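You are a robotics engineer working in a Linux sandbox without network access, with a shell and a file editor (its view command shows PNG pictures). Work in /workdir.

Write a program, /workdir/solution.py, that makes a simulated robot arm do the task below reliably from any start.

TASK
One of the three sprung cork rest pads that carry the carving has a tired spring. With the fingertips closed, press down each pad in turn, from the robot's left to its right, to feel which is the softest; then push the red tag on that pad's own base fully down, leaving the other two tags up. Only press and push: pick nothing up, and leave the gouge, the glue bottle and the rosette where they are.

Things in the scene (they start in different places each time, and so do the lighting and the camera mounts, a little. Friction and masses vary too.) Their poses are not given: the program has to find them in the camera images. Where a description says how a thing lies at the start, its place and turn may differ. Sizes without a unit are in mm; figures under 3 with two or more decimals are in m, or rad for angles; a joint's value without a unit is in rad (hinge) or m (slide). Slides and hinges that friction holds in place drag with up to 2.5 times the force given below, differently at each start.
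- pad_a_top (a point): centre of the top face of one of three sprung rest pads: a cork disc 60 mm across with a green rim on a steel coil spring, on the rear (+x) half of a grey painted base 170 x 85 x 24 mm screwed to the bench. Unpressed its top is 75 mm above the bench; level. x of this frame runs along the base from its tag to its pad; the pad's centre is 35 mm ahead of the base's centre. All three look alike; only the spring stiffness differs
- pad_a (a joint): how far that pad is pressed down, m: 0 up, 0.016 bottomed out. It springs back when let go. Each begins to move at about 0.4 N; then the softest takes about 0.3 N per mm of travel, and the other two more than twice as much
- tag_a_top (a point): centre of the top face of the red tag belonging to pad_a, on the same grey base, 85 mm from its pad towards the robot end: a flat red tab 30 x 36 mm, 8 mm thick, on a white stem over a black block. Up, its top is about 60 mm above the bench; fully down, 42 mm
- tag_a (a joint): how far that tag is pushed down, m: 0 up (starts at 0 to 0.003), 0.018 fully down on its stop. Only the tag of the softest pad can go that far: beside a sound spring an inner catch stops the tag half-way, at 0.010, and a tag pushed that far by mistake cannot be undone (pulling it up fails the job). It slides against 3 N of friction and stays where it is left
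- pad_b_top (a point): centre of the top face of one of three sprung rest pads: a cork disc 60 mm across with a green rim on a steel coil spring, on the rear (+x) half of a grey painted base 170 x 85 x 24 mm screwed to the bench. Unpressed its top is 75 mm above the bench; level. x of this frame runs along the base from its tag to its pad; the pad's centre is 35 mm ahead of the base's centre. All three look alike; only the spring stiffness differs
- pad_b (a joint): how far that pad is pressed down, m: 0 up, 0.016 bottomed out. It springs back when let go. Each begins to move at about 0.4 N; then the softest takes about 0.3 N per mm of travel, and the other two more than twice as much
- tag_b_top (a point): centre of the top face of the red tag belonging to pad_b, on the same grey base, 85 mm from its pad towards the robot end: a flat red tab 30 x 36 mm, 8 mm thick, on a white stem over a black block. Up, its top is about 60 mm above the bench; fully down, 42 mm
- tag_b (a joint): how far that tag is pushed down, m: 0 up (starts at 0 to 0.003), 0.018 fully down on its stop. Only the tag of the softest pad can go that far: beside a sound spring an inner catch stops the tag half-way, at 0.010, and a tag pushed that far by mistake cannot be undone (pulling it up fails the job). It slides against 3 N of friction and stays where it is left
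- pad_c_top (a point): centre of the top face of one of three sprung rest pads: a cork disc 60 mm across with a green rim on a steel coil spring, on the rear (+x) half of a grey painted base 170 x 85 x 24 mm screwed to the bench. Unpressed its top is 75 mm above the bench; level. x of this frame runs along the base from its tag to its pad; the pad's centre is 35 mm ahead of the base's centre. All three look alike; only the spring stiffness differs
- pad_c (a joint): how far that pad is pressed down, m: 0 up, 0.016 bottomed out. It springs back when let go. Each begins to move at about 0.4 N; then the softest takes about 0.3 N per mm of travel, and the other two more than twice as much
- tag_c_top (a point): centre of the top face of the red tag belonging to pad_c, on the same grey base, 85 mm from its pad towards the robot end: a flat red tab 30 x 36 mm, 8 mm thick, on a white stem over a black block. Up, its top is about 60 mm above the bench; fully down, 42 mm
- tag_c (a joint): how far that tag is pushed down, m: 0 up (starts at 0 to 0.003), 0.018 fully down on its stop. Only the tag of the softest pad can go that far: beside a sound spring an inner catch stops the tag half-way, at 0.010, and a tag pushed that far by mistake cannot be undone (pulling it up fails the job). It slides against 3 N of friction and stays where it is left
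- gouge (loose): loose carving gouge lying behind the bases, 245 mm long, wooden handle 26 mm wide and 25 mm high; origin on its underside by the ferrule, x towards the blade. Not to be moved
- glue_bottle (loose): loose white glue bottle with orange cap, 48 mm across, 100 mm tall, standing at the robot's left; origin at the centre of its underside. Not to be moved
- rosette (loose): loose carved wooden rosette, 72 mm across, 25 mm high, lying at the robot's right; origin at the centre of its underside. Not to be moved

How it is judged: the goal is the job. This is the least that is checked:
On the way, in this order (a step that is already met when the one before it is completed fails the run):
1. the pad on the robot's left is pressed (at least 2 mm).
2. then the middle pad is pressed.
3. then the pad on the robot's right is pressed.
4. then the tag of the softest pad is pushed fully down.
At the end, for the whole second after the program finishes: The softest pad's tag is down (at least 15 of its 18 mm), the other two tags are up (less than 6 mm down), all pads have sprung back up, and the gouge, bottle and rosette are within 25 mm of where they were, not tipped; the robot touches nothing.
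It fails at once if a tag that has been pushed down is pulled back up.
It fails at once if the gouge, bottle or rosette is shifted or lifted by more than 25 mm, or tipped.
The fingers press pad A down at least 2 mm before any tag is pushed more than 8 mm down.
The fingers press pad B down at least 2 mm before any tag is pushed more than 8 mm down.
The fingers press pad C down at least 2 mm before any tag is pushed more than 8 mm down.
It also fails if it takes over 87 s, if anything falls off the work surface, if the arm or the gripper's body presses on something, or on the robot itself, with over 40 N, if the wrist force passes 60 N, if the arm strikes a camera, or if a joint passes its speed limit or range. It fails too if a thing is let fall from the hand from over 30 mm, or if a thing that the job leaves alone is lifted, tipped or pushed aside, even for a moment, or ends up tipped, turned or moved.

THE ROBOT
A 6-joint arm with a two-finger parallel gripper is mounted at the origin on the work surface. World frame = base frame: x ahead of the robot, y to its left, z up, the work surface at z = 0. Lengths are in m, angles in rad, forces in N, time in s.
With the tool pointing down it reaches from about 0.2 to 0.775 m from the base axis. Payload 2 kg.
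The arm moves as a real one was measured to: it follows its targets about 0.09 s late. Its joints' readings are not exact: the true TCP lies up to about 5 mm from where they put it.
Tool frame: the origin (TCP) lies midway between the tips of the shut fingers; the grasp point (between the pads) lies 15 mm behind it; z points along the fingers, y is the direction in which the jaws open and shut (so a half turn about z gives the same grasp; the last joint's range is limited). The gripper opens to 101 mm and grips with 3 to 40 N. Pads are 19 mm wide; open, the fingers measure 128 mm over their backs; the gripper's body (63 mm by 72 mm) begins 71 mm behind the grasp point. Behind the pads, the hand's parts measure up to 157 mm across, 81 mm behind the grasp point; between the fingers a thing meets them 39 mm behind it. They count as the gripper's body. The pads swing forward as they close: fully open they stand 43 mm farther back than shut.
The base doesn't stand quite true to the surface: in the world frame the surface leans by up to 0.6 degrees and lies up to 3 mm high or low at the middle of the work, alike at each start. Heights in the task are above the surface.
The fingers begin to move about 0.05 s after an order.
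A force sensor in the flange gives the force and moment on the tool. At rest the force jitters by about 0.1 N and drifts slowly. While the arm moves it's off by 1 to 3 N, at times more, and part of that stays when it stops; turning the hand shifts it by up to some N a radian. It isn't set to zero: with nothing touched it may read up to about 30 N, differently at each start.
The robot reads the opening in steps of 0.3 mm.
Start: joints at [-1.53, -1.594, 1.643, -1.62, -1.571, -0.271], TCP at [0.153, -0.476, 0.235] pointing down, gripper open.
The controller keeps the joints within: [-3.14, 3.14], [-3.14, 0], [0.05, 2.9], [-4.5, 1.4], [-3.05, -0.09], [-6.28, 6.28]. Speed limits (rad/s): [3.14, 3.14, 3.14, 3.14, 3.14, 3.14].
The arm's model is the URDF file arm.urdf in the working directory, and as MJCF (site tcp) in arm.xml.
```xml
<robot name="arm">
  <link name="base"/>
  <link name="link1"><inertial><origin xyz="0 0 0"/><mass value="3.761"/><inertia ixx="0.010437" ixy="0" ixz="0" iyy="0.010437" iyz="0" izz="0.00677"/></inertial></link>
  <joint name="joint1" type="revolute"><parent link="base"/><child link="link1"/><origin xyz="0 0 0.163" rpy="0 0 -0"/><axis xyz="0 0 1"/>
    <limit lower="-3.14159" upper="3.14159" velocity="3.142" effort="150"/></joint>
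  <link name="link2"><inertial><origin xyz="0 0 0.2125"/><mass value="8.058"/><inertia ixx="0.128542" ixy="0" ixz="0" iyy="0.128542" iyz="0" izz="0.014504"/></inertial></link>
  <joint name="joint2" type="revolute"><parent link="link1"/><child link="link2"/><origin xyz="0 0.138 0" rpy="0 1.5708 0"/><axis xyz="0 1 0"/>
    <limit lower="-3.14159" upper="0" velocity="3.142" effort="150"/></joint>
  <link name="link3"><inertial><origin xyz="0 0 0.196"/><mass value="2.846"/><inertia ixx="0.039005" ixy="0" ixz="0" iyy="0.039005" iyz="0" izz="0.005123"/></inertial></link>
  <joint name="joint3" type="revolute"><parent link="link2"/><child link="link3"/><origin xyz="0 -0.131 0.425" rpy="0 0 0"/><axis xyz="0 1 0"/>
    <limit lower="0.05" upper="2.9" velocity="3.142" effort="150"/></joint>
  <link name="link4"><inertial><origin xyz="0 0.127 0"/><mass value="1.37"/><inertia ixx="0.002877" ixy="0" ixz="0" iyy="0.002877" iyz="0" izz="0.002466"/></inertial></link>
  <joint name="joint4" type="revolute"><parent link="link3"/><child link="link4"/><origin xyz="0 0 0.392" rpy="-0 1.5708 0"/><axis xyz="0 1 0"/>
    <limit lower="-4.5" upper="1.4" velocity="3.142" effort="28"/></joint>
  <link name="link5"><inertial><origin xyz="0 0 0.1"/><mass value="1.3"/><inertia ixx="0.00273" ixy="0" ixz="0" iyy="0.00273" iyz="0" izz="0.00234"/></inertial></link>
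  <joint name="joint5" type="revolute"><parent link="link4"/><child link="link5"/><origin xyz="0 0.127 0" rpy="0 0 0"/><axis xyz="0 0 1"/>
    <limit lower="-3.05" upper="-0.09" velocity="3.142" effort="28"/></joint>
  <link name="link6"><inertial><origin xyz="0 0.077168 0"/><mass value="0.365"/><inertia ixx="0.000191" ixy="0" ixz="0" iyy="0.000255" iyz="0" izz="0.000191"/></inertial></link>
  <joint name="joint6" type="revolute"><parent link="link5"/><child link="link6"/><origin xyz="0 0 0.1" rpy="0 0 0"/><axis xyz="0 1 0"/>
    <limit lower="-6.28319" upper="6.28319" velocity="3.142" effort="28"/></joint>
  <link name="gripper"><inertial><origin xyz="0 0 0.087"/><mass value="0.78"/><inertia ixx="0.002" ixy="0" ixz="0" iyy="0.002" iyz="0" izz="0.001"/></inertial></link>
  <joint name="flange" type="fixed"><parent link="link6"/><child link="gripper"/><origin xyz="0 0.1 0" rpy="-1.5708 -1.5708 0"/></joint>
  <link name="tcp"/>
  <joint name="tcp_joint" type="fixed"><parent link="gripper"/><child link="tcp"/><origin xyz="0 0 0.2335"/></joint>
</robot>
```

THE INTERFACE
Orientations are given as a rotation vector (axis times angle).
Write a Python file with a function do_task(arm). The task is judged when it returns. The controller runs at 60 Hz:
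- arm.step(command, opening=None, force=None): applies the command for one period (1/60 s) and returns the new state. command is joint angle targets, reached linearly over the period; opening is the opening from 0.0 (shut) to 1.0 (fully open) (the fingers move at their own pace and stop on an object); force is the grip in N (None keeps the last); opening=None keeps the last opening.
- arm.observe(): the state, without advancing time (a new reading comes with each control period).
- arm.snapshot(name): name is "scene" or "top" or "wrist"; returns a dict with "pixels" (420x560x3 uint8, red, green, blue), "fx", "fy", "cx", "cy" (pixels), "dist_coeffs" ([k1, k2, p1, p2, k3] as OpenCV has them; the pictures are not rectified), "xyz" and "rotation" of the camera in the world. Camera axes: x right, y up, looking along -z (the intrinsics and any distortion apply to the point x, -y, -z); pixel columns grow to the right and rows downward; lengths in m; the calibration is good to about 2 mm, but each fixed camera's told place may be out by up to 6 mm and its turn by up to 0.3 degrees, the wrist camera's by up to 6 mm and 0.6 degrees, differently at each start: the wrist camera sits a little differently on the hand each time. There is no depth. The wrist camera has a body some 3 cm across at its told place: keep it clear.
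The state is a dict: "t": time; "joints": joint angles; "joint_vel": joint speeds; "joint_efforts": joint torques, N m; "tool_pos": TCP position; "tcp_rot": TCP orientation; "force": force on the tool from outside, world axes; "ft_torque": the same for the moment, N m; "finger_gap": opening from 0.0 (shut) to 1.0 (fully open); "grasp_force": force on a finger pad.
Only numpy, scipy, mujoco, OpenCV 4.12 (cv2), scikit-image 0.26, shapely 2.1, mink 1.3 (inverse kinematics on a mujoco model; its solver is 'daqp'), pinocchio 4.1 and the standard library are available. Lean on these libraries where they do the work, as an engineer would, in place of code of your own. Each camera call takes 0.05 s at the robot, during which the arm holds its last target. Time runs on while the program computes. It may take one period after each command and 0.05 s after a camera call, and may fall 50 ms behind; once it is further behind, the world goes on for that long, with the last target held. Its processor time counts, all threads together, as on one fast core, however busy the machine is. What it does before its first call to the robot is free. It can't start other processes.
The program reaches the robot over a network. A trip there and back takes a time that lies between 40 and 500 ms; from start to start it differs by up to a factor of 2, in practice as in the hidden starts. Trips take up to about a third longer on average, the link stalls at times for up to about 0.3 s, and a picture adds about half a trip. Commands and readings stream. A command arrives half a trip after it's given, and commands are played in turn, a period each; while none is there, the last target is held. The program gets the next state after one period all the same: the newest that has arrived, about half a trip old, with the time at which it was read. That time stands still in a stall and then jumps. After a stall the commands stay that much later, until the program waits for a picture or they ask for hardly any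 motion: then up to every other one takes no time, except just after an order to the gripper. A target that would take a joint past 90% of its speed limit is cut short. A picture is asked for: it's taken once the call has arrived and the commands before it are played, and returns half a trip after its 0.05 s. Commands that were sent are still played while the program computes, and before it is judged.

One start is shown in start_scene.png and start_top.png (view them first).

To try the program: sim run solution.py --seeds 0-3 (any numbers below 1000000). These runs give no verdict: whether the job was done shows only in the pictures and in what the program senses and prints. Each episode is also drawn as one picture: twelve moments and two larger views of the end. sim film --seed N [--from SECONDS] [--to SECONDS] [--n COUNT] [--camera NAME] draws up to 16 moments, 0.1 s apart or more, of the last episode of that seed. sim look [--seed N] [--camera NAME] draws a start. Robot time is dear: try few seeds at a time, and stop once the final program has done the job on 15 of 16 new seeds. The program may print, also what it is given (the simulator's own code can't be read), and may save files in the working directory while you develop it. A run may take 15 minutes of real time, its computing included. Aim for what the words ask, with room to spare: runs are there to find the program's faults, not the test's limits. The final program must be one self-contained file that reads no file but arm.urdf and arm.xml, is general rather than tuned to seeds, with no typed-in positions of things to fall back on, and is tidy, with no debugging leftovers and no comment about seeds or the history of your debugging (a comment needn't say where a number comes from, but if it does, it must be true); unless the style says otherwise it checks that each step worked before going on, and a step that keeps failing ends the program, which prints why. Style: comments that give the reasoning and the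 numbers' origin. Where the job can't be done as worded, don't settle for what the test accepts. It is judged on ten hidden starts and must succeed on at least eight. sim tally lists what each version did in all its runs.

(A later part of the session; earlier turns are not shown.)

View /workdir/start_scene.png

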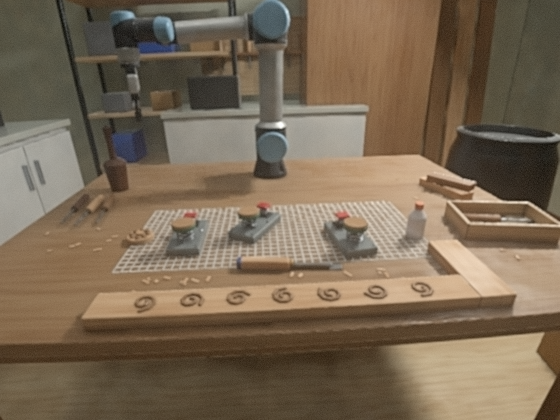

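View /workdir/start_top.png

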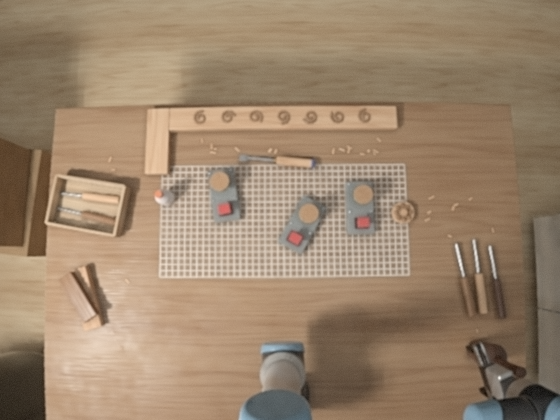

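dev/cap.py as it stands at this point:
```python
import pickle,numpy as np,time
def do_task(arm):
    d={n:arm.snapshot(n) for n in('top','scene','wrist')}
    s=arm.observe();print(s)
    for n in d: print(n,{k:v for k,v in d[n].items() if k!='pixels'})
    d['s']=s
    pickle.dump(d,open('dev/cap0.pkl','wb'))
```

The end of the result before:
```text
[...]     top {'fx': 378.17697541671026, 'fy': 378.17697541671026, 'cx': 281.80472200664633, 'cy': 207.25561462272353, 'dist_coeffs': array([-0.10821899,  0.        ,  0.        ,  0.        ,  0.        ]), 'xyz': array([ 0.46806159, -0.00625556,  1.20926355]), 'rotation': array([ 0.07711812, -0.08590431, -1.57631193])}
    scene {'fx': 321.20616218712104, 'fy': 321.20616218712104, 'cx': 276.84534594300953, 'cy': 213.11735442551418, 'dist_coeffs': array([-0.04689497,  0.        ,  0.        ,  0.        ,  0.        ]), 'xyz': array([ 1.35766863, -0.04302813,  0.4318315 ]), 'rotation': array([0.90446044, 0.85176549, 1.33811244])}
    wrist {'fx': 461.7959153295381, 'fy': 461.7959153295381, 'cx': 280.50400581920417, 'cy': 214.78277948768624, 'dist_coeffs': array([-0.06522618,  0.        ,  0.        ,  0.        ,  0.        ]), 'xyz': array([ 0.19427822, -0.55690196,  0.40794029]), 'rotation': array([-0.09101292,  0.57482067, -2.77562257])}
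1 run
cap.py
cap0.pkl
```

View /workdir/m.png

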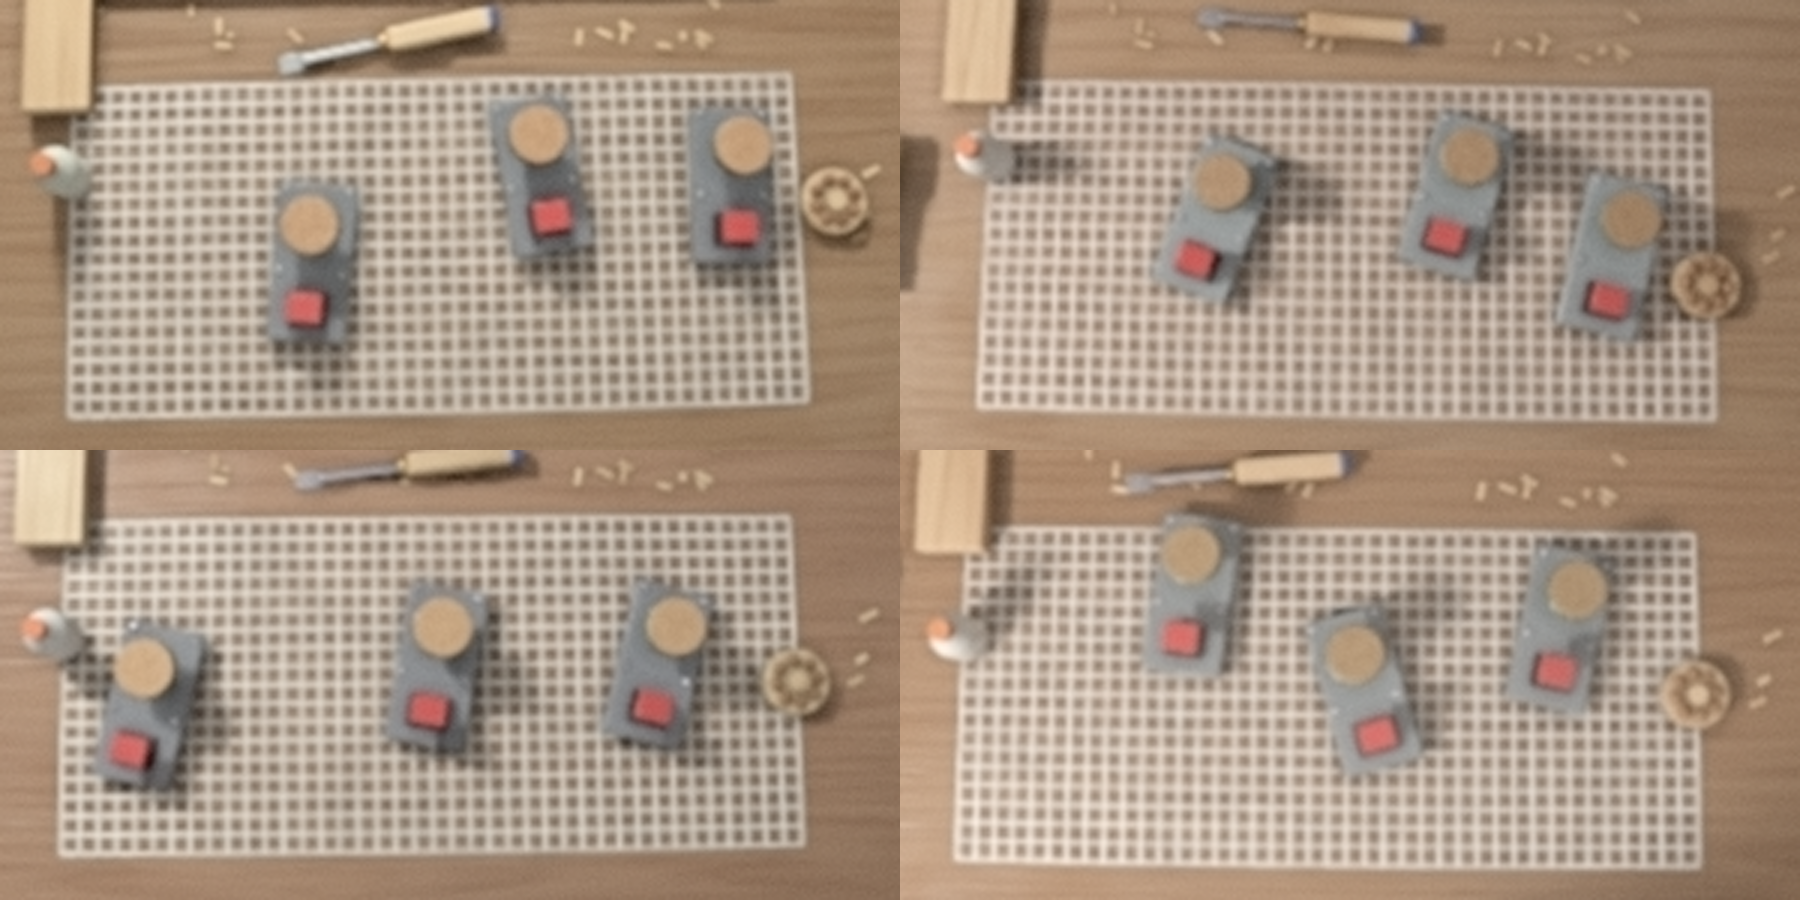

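```bash
cd /workdir; cat > dev/base.py <<'E'
import cv2
import mink
import mujoco
import numpy as np
from scipy.spatial.transform import Rotation

RATE = 60
PAD_TOP, PAD_RADIUS, PAD_TRAVEL = 0.075, 0.030, 0.016
TAG_TOP, TAG_DOWN, TAG_AREA = 0.060, 0.042, 0.030 * 0.036
TAG_TO_PAD = 0.085
HAND_DOWN = np.array([[1.0, 0, 0], [0, -1, 0], [0, 0, -1]])

class Failure(Exception): pass

class View:
    def __init__(self, shot):
        self.rgb = shot["pixels"].astype(np.float32)
        self.K = np.array([[shot["fx"], 0, shot["cx"]], [0, shot["fy"], shot["cy"]], [0, 0, 1]])
        self.dist = np.asarray(shot["dist_coeffs"], float)
        self.xyz = np.asarray(shot["xyz"], float)
        self.R = Rotation.from_rotvec(shot["rotation"]).as_matrix() @ np.diag([1.0, -1, -1])
    def to_plane(self, pixels, z):
        flat = cv2.undistortPoints(np.asarray(pixels, float).reshape(-1, 1, 2), self.K, self.dist)
        rays = cv2.convertPointsToHomogeneous(flat)[:, 0] @ self.R.T
        return self.xyz[:2] + rays[:, :2] * (z - self.xyz[2]) / rays[:, 2:]
    def sample(self, image, xy, z):
        points = (np.c_[xy, np.full(len(xy), z)] - self.xyz) @ self.R
        pixels = cv2.projectPoints(points, np.zeros(3), np.zeros(3), self.K, self.dist)[0]
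        return cv2.remap(image, pixels.astype(np.float32), None, cv2.INTER_LINEAR).ravel()
E
cat > dev/t1.py <<'E'
exec(open('dev/base.py').read())
import pickle
d=pickle.load(open('dev/cap0.pkl','rb'))
s=d['s'];Rt=Rotation.from_rotvec(s['tcp_rot']).as_matrix();w=View(d['wrist'])
print(Rt,Rt.T@(w.xyz-s['tool_pos']),Rt.T@w.R,sep='\n')
o=[]
for f in [f'pics/look_{i}.png' for i in range(1,7)]:
    im=cv2.imread(f)[...,::-1].astype(np.float32)+1
    r,g,b=cv2.split(im);S=r+g+b
    red=(r-2*g+b)/S; warm=(r-b)/S
    o.append(np.hstack([np.clip(red*600,0,255),np.clip(warm*600+80,0,255),(red>.17)*255])[100:330])
cv2.imwrite('m.png',np.vstack(o))
E
python3 dev/t1.py
```

View /workdir/m.png

```text
[[ 3.06765039e-01 -9.51785276e-01 -3.52148291e-06]
 [-9.51785276e-01 -3.06765038e-01 -3.81890423e-06]
 [ 2.55450898e-06  4.52320189e-06 -1.00000000e+00]]
[ 0.08965595 -0.01406149 -0.17294625]
[[ 4.38136394e-04 -9.17725290e-01 -3.97215434e-01]
 [ 9.99999834e-01  2.53496745e-04  5.17341297e-04]
 [-3.74084372e-04 -3.97215594e-01  9.17725249e-01]]
[ WARN:0@0.348] global loadsave.cpp:1063 imwrite_ Unsupported depth image for selected encoder is fallbacked to CV_8U.
```

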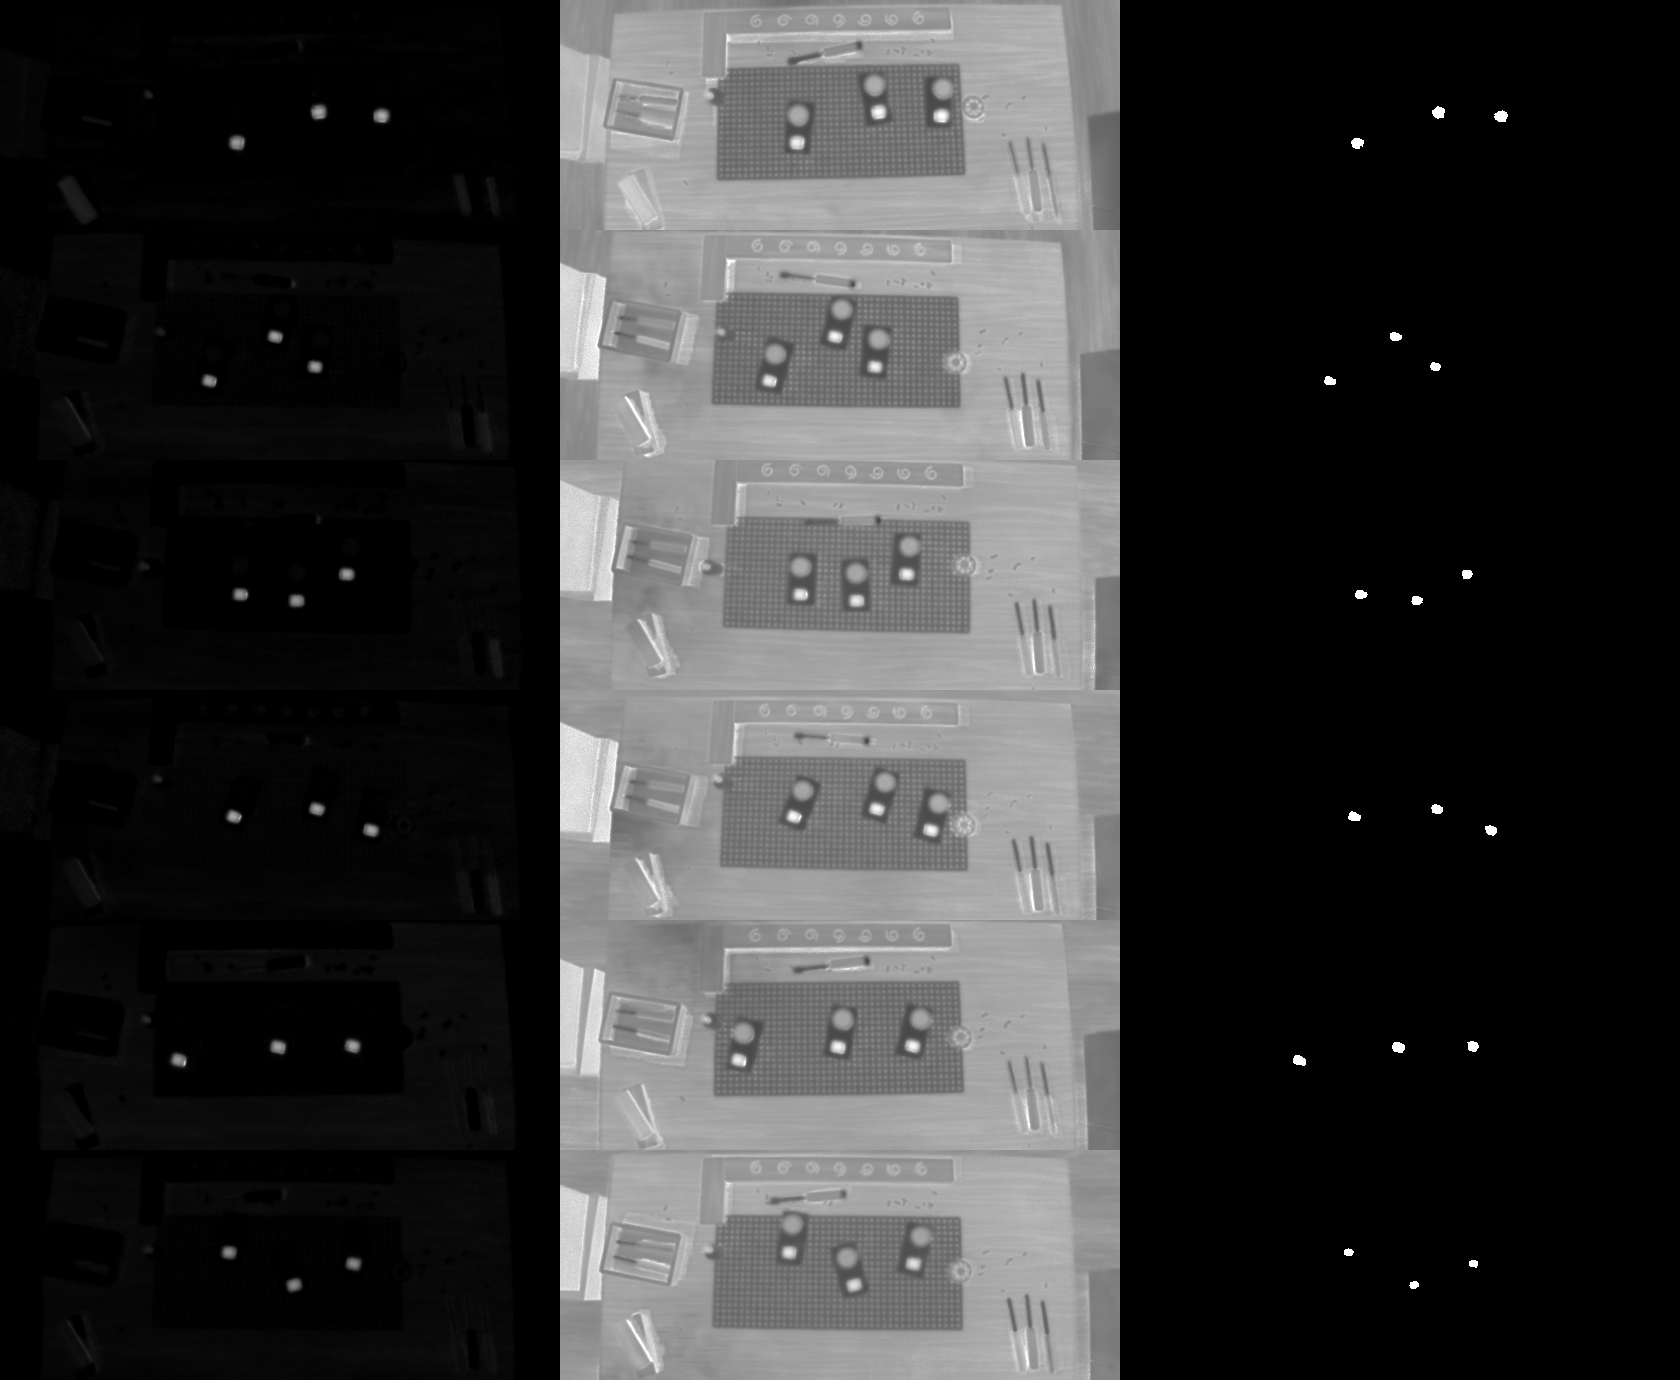

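```bash
cd /workdir; cat >> dev/base.py <<'E'

def find_tags(view):
    r, g, b = cv2.split(cv2.GaussianBlur(view.rgb, (0, 0), 0.7))
    red = (r - 2 * g + b) / (r + g + b + 30)
    mask = (red - np.median(red[::4, ::4]) > 0.11).astype(np.uint8)
    tags = []
    for c in cv2.findContours(mask, cv2.RETR_EXTERNAL, cv2.CHAIN_APPROX_NONE)[0]:
        m = cv2.moments((1000*view.to_plane(c, TAG_TOP)).astype(np.float32))
        if 0.35 < m["m00"] *1e-6/ TAG_AREA < 2.2:
            tags.append(np.array([m["m10"], m["m01"]]) / m["m00"]/1000)
            print('area',m['m00'])
    return tags

def circle(radius, count):
    a = np.linspace(0, 2 * np.pi, count, endpoint=False)
    return radius * np.c_[np.cos(a), np.sin(a)]

def find_pad(view, tag):
    r, g, b = cv2.split(view.rgb)
    warm = (r - b) / (r + g + b + 30)
    centres = tag + circle(TAG_TO_PAD, 180)
    centres = centres[centres[:, 0] > tag[0]]
    def ring(radius):
        xy = (centres[:, None] + circle(radius, 24)).reshape(-1, 2)
        return view.sample(warm, xy, PAD_TOP).reshape(len(centres), -1)
    score = (ring(0.7 * PAD_RADIUS) - ring(1.25 * PAD_RADIUS)).mean(axis=1)
    return centres[score.argmax()], score.max()

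class Robot:
    def __init__(self, arm):
        self.arm = arm
        self.config = mink.Configuration(mujoco.MjModel.from_xml_path("arm.xml"))
        self.task = mink.FrameTask("tcp", "site", position_cost=1.0, orientation_cost=1.0)
        self.state = arm.observe()
        self.q = np.array(self.state["joints"])
        self.config.update(self.q)
        pose = self.config.get_transform_frame_to_world("tcp", "site")
        self.pos, self.rot = pose.translation(), pose.rotation()
        self.log=[]
    def solve(self, pos, rot):
        self.task.set_target(mink.SE3.from_rotation_and_translation(rot, np.asarray(pos, float)))
        for _ in range(20):
            if np.linalg.norm(self.task.compute_error(self.config)) < 1e-6:
                return self.config.q
            self.config.integrate_inplace(mink.solve_ik(self.config, [self.task], 1.0, "daqp", damping=1e-9), 1.0)
        raise Failure('ik')
    def step(self, opening=None):
        self.state = self.arm.step(self.q, opening)
        self.log.append(dict(self.state,cmd=self.pos.copy()))
    def command(self,pos,rot=None):
        self.pos=np.array(pos,float); self.rot=rot or self.rot
        self.q=self.solve(self.pos,self.rot); self.step()
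    def hold(self,s):
        for _ in range(round(s*RATE)): self.step()
    def move(self,pos,T,rot=None):
        p0,r0=self.pos,self.rot; d=(rot or r0).minus(r0)
        for u in np.linspace(0,1,round(T*RATE)+1)[1:]:
            s=u**3*(10-15*u+6*u*u)
            self.command(p0+s*(np.array(pos)-p0),r0.plus(s*d))
E
cat dev/base.py > dev/e1.py; cat >> dev/e1.py <<'E'
import pickle,os
def do_task(arm):
    R=Robot(arm); shots=[arm.snapshot('top')]
    v=View(shots[0]); B=sorted([(t,)+find_pad(v,t) for t in find_tags(v)],key=lambda b:-b[1][1]); print(B)
    R.move(R.pos+[0,0,.06],.7); R.step(0.0)
    R.move([*B[0][1],.25],3.5,mink.SO3.from_matrix(HAND_DOWN))
    marks=[]
    for i,(t,p,_) in enumerate(B):
        R.move([*p,.15],1.5);R.move([*t,.13],1);R.hold(.5);shots.append(arm.snapshot('wrist'))
        w=View(shots[-1]);print(t,p,[(x,find_pad(w,x)) for x in find_tags(w)])
        R.move([*p,.11],1);R.move([*p,.092],.7);R.hold(1)
        a=len(R.log);R.hold(.5)
        if i==1:
            for k in range(9):
                R.move(R.pos-[0,0,.003],.3);R.hold(.7)
        else:
            sp=[.004,0,.008][i]
            while R.pos[2]>.065: R.command(R.pos-[0,0,sp/60])
        R.hold(1.2);shots.append(arm.snapshot('wrist'))
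        while R.pos[2]<.092: R.command(R.pos+[0,0,.008/60])
        R.hold(1.2);marks.append((a,len(R.log)))
        R.move([*p,.13],.7)
    pickle.dump((shots,R.log,marks),open(f'dev/e1_{len(os.listdir("dev"))}.pkl','wb'))
E
sim run dev/e1.py --seeds 0-1; ls dev
```

```text
seed 0: ran (65.18 s, 0.11 s of it while the program computed)
  peaks (forces smoothed over 0.04 s; joint_speed as a share of its limit): {'wrist_N': 8.32, 'joint_speed': 0.43}
  printed:
    area 1060.3669049111195
    area 1078.1202922774974
    area 1035.9735956892837
    [(array([0.41048151, 0.27641788]), array([0.49542973, 0.27345142]), np.float32(0.089301735)), (array([0.49225703, 0.03465848]), array([0.57642981, 0.04648819]), np.float32(0.0979474)), (array([ 0.49574007, -0.08606672]), array([ 0.58068829, -0.08903318]), np.float32(0.10192069))]
    area 1087.0289923003875
    [0.41048151 0.27641788] [0.49542973 0.27345142] [(array([0.39973709, 0.2800901 ]), (array([0.48453004, 0.2741608 ]), np.float32(0.12388539)))]
    area 1080.910978291562
    area 1116.4495044306386
    [0.49225703 0.03465848] [0.57642981 0.04648819] [(array([0.48479294, 0.03728304]), (array([0.5685016 , 0.05204313]), np.float32(0.1215688))), (array([ 0.48806219, -0.08321292]), (array([ 0.57285514, -0.07728362]), np.float32(0.07041747)))]
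    area 1099.2979290452058
    area 1101.9414196417201
    [ 0.49574007 -0.08606672] [ 0.58068829 -0.08903318] [(array([0.48412934, 0.03515196]), (array([0.56892229, 0.04108126]), np.float32(0.12441504))), (array([ 0.48771923, -0.08519994]), (array([ 0.57266745, -0.08223348]), np.float32(0.10859534)))]
seed 1: ran (65.64 s, 0.12 s of it while the program computed)
  peaks (forces smoothed over 0.04 s; joint_speed as a share of its limit): {'wrist_N': 8.61, 'joint_speed': 0.33}
  printed:
    area 1275.6555862333626
    area 1439.2292345426977
    area 1411.1047005259898
    [(array([0.47766047, 0.14304378]), array([0.56245341, 0.13711448]), np.float32(0.10252879)), (array([ 0.56735608, -0.11226362]), array([ 0.65152886, -0.1004339 ]), np.float32(0.10206294)), (array([ 0.55123564, -0.30848893]), array([ 0.63618386, -0.31145539]), np.float32(0.09638973))]
    area 1160.2007324936567
    [0.47766047 0.14304378] [0.56245341 0.13711448] [(array([0.47950545, 0.14400634]), (array([0.5642984 , 0.13807704]), np.float32(0.08105234)))]
    area 1199.8553637687583
    [ 0.56735608 -0.11226362] [ 0.65152886 -0.1004339 ] [(array([ 0.5712585 , -0.11448581]), (array([ 0.65496716, -0.09972571]), np.float32(0.081428245)))]
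    area 1153.2487362762913
    [ 0.55123564 -0.30848893] [ 0.63618386 -0.31145539] [(array([ 0.55500913, -0.31247726]), (array([ 0.63980207, -0.31840656]), np.float32(0.082012005)))]
seed 0 drawn, picture: /workdir/pics/film_3_0.png
seed 1 drawn, picture: /workdir/pics/film_3_1.png
2 run
base.py
cap.py
cap0.pkl
e1.py
e1_5.pkl
e1_6.pkl
t1.py
```

```bash
cd /workdir; cat > dev/p1.py <<'E'
import pickle,numpy as np,cv2
import matplotlib; matplotlib.use('Agg'); import matplotlib.pyplot as P
f,A=P.subplots(4,3,figsize=(18,14));ims=[]
for j,n in enumerate((5,6)):
    sh,L,M=pickle.load(open(f'dev/e1_{n}.pkl','rb'))
    ims.append(np.hstack([s['pixels'] for s in sh[1:4]]))
    for i,(a,b) in enumerate(M):
        l=L[a:b];t=np.array([s['t'] for s in l]);z=np.array([s['tool_pos'][2] for s in l])*1e3;F=np.array([s['force'] for s in l]);F-=F[:25].mean(0)
        A[2*j,i].plot(t,F);A[2*j,i].plot(t,(z-65)/5,'k');A[2*j,i].plot(t,[(s['cmd'][2]*1e3-65)/5 for s in l],'k:');A[2*j+1,i].plot(z,F[:,2],'.-');A[2*j+1,i].grid()
P.tight_layout();P.savefig('p.png');cv2.imwrite('m.png',np.vstack(ims)[...,::-1])
E
python3 dev/p1.py
```

View /workdir/p.png

View /workdir/m.png

View /workdir/pics/film_3_0.png

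```text
Traceback (most recent call last):
  File "/workdir/dev/p1.py", line 2, in <module>
    import matplotlib; matplotlib.use('Agg'); import matplotlib.pyplot as P
    ^^^^^^^^^^^^^^^^^
ModuleNotFoundError: No module named 'matplotlib'
```

```text
The path /workdir/p.png does not exist. Please provide a valid path.
```

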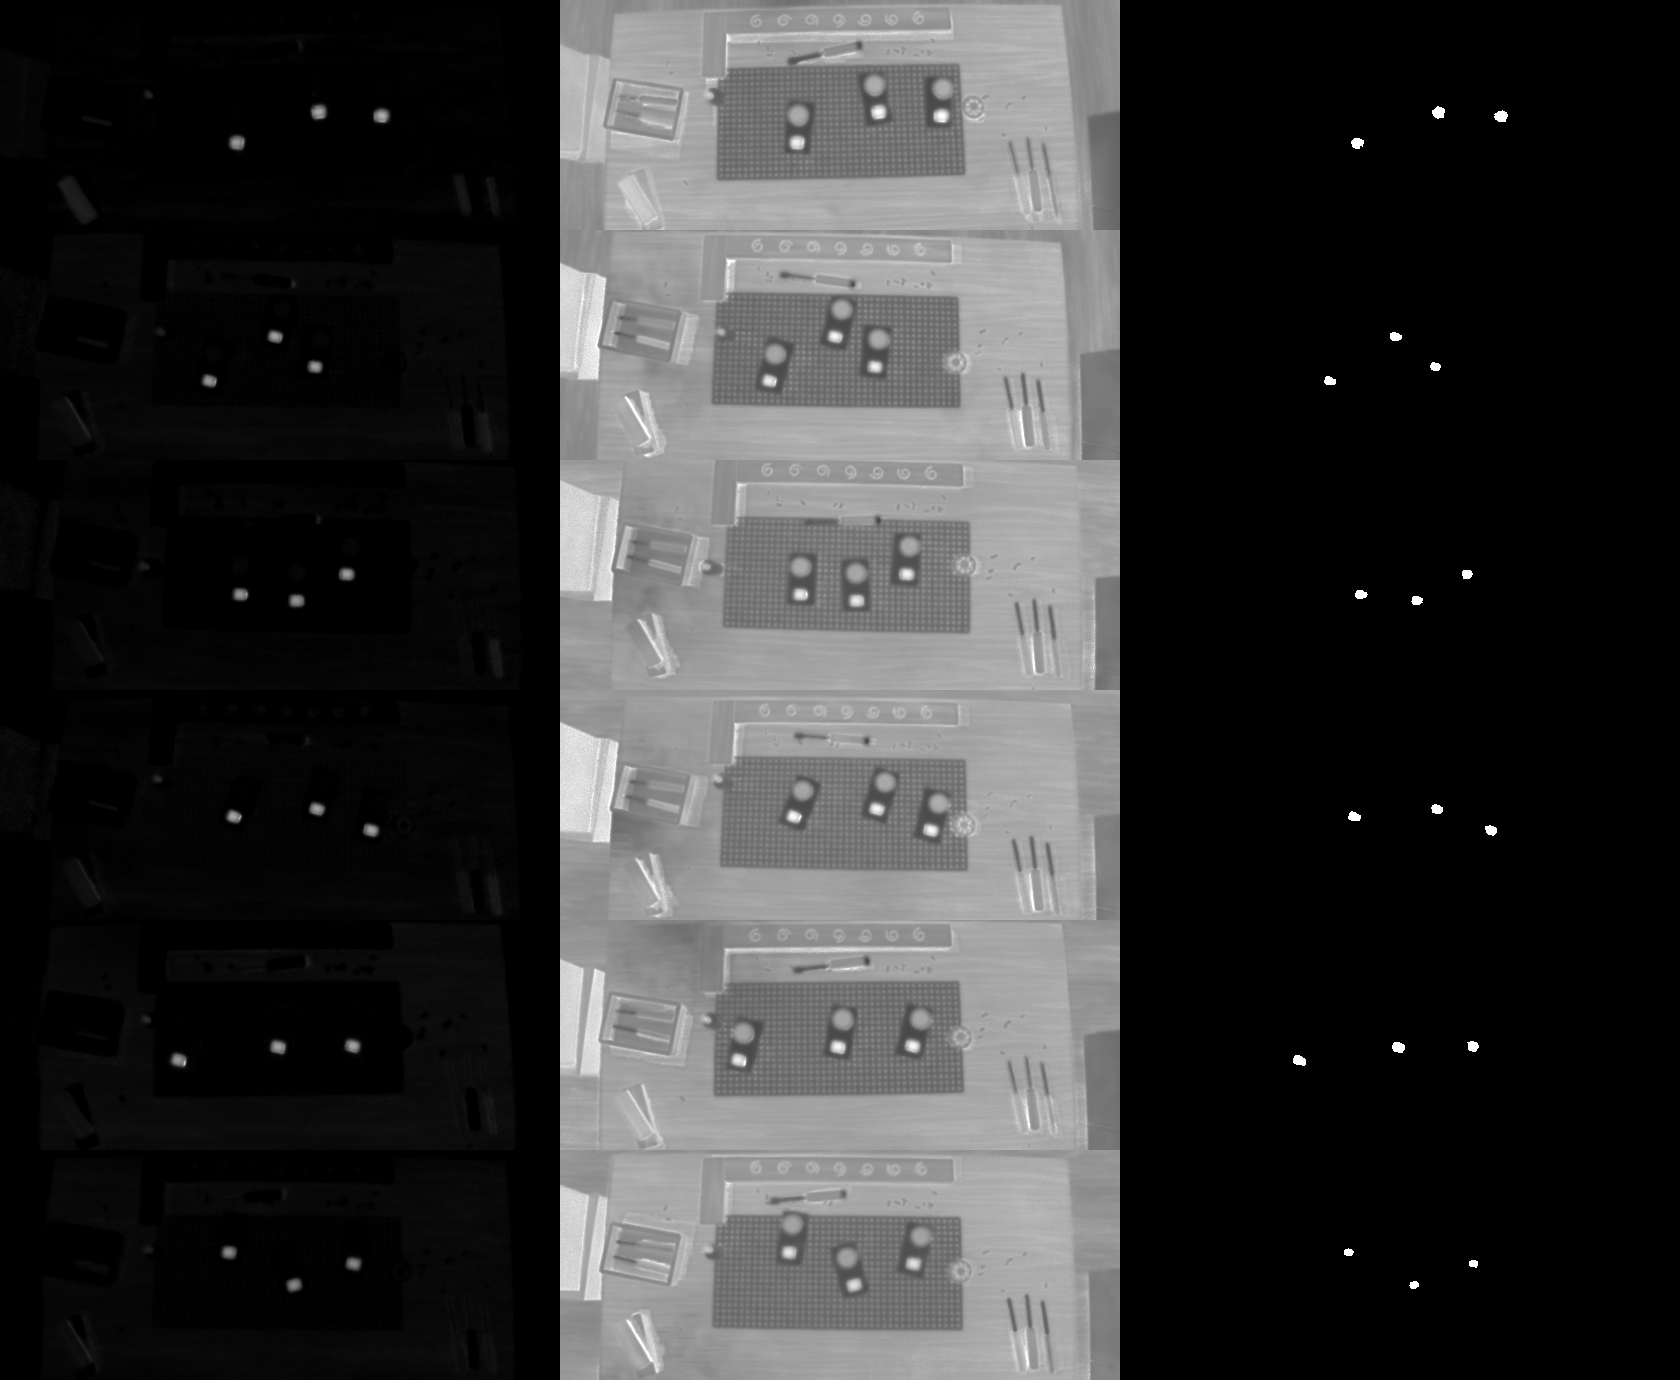

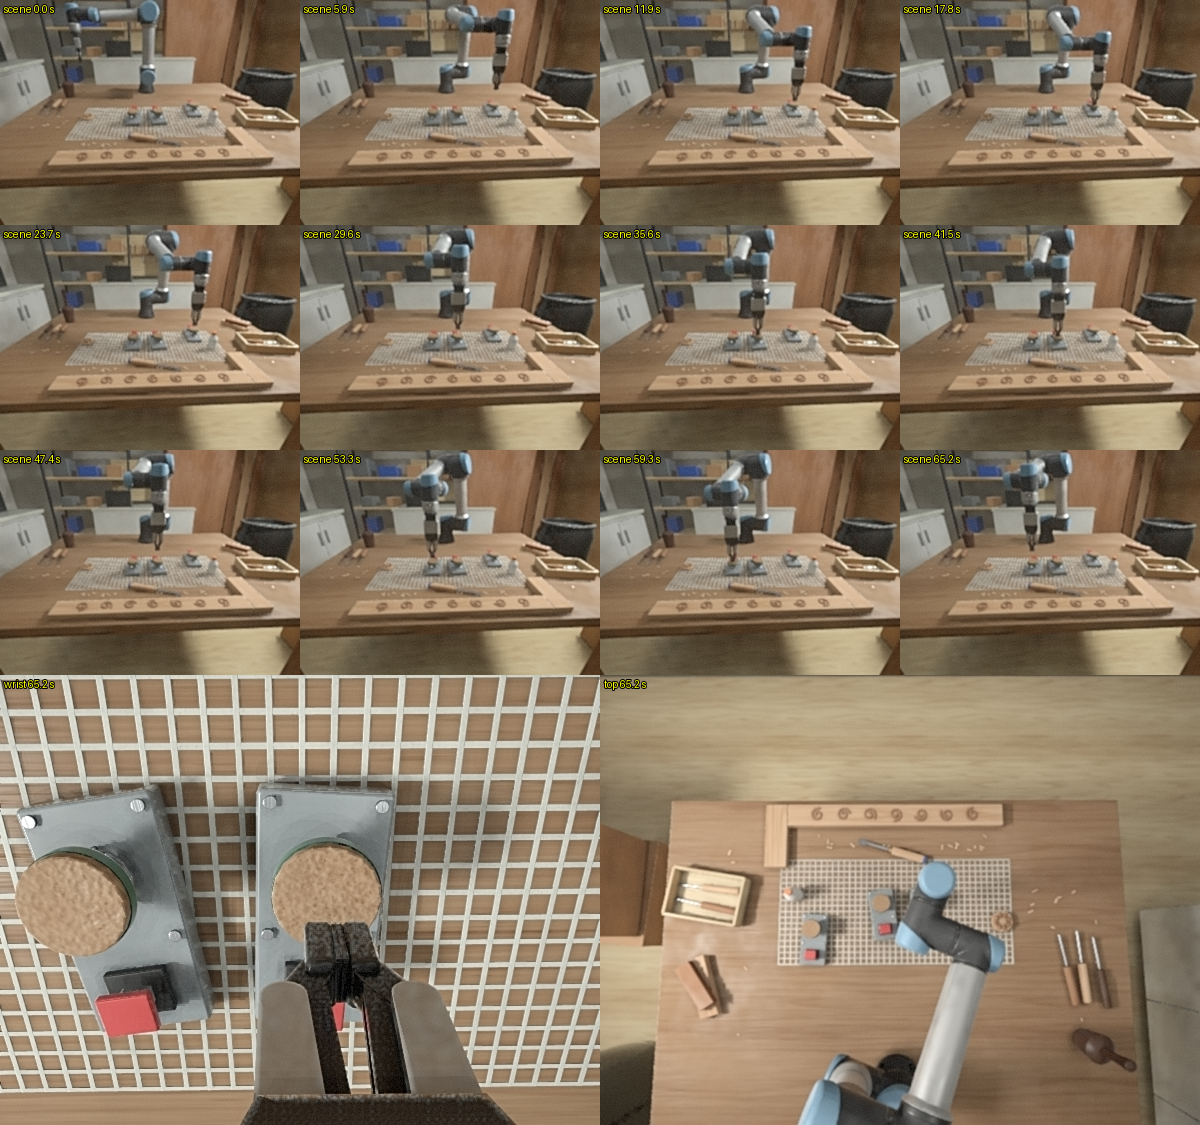

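```bash
cd /workdir; cat > dev/pl.py <<'E'
import numpy as np,cv2
def plot(curves,w=600,h=330,title=''):
    im=np.full((h,w,3),255,np.uint8)
    X=np.concatenate([c[0] for c in curves]);Y=np.concatenate([c[1] for c in curves])
    x0,x1,y0,y1=X.min(),X.max(),Y.min()-.2,Y.max()+.2
    fx=lambda x:35+(x-x0)/(x1-x0)*(w-45);fy=lambda y:h-20-(y-y0)/(y1-y0)*(h-30)
    for x in np.arange(np.ceil(x0),x1,max(1,round((x1-x0)/12))):
        cv2.line(im,(int(fx(x)),0),(int(fx(x)),h-20),(225,)*3);cv2.putText(im,f'{x:.0f}',(int(fx(x))-8,h-5),0,.4,(0,0,0))
    for y in np.arange(np.ceil(y0),y1,max(1,round((y1-y0)/10))):
        cv2.line(im,(35,int(fy(y))),(w,int(fy(y))),(225,)*3);cv2.putText(im,f'{y:.0f}',(3,int(fy(y))+4),0,.4,(0,0,0))
    for x,y,c in curves: cv2.polylines(im,[np.c_[fx(np.array(x)),fy(np.array(y))].astype(np.int32)],False,c,1,cv2.LINE_AA)
    cv2.putText(im,title,(w//3,15),0,.5,(0,0,0))
    return im
E
cat > dev/p1.py <<'E'
import pickle
from pl import *
ims=[];rows=[]
for j,n in enumerate((5,6)):
    sh,L,M=pickle.load(open(f'dev/e1_{n}.pkl','rb'))
    ims.append(np.hstack([s['pixels'] for s in sh[1:4]]));r1=[];r2=[]
    for i,(a,b) in enumerate(M):
        l=L[a:b];t=np.array([s['t'] for s in l]);z=np.array([s['tool_pos'][2] for s in l])*1e3;F=np.array([s['force'] for s in l]);F-=F[:25].mean(0)
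        r1.append(plot([(t,F[:,0],(150,150,255)),(t,F[:,1],(100,220,100)),(t,F[:,2],(255,0,0)),(t,(z-65)/5,(0,0,0)),(t,[(s['cmd'][2]*1e3-65)/5 for s in l],(150,150,150))]));k=z.argmin()
        r2.append(plot([(z[:k],F[:k,2],(255,0,0)),(z[k:],F[k:,2],(0,0,255))]))
    rows+=[np.hstack(r1),np.hstack(r2)]
cv2.imwrite('p.png',np.vstack(rows));cv2.imwrite('m.png',np.vstack(ims)[...,::-1])
E
python3 dev/p1.py
```

View /workdir/p.png

View /workdir/m.png

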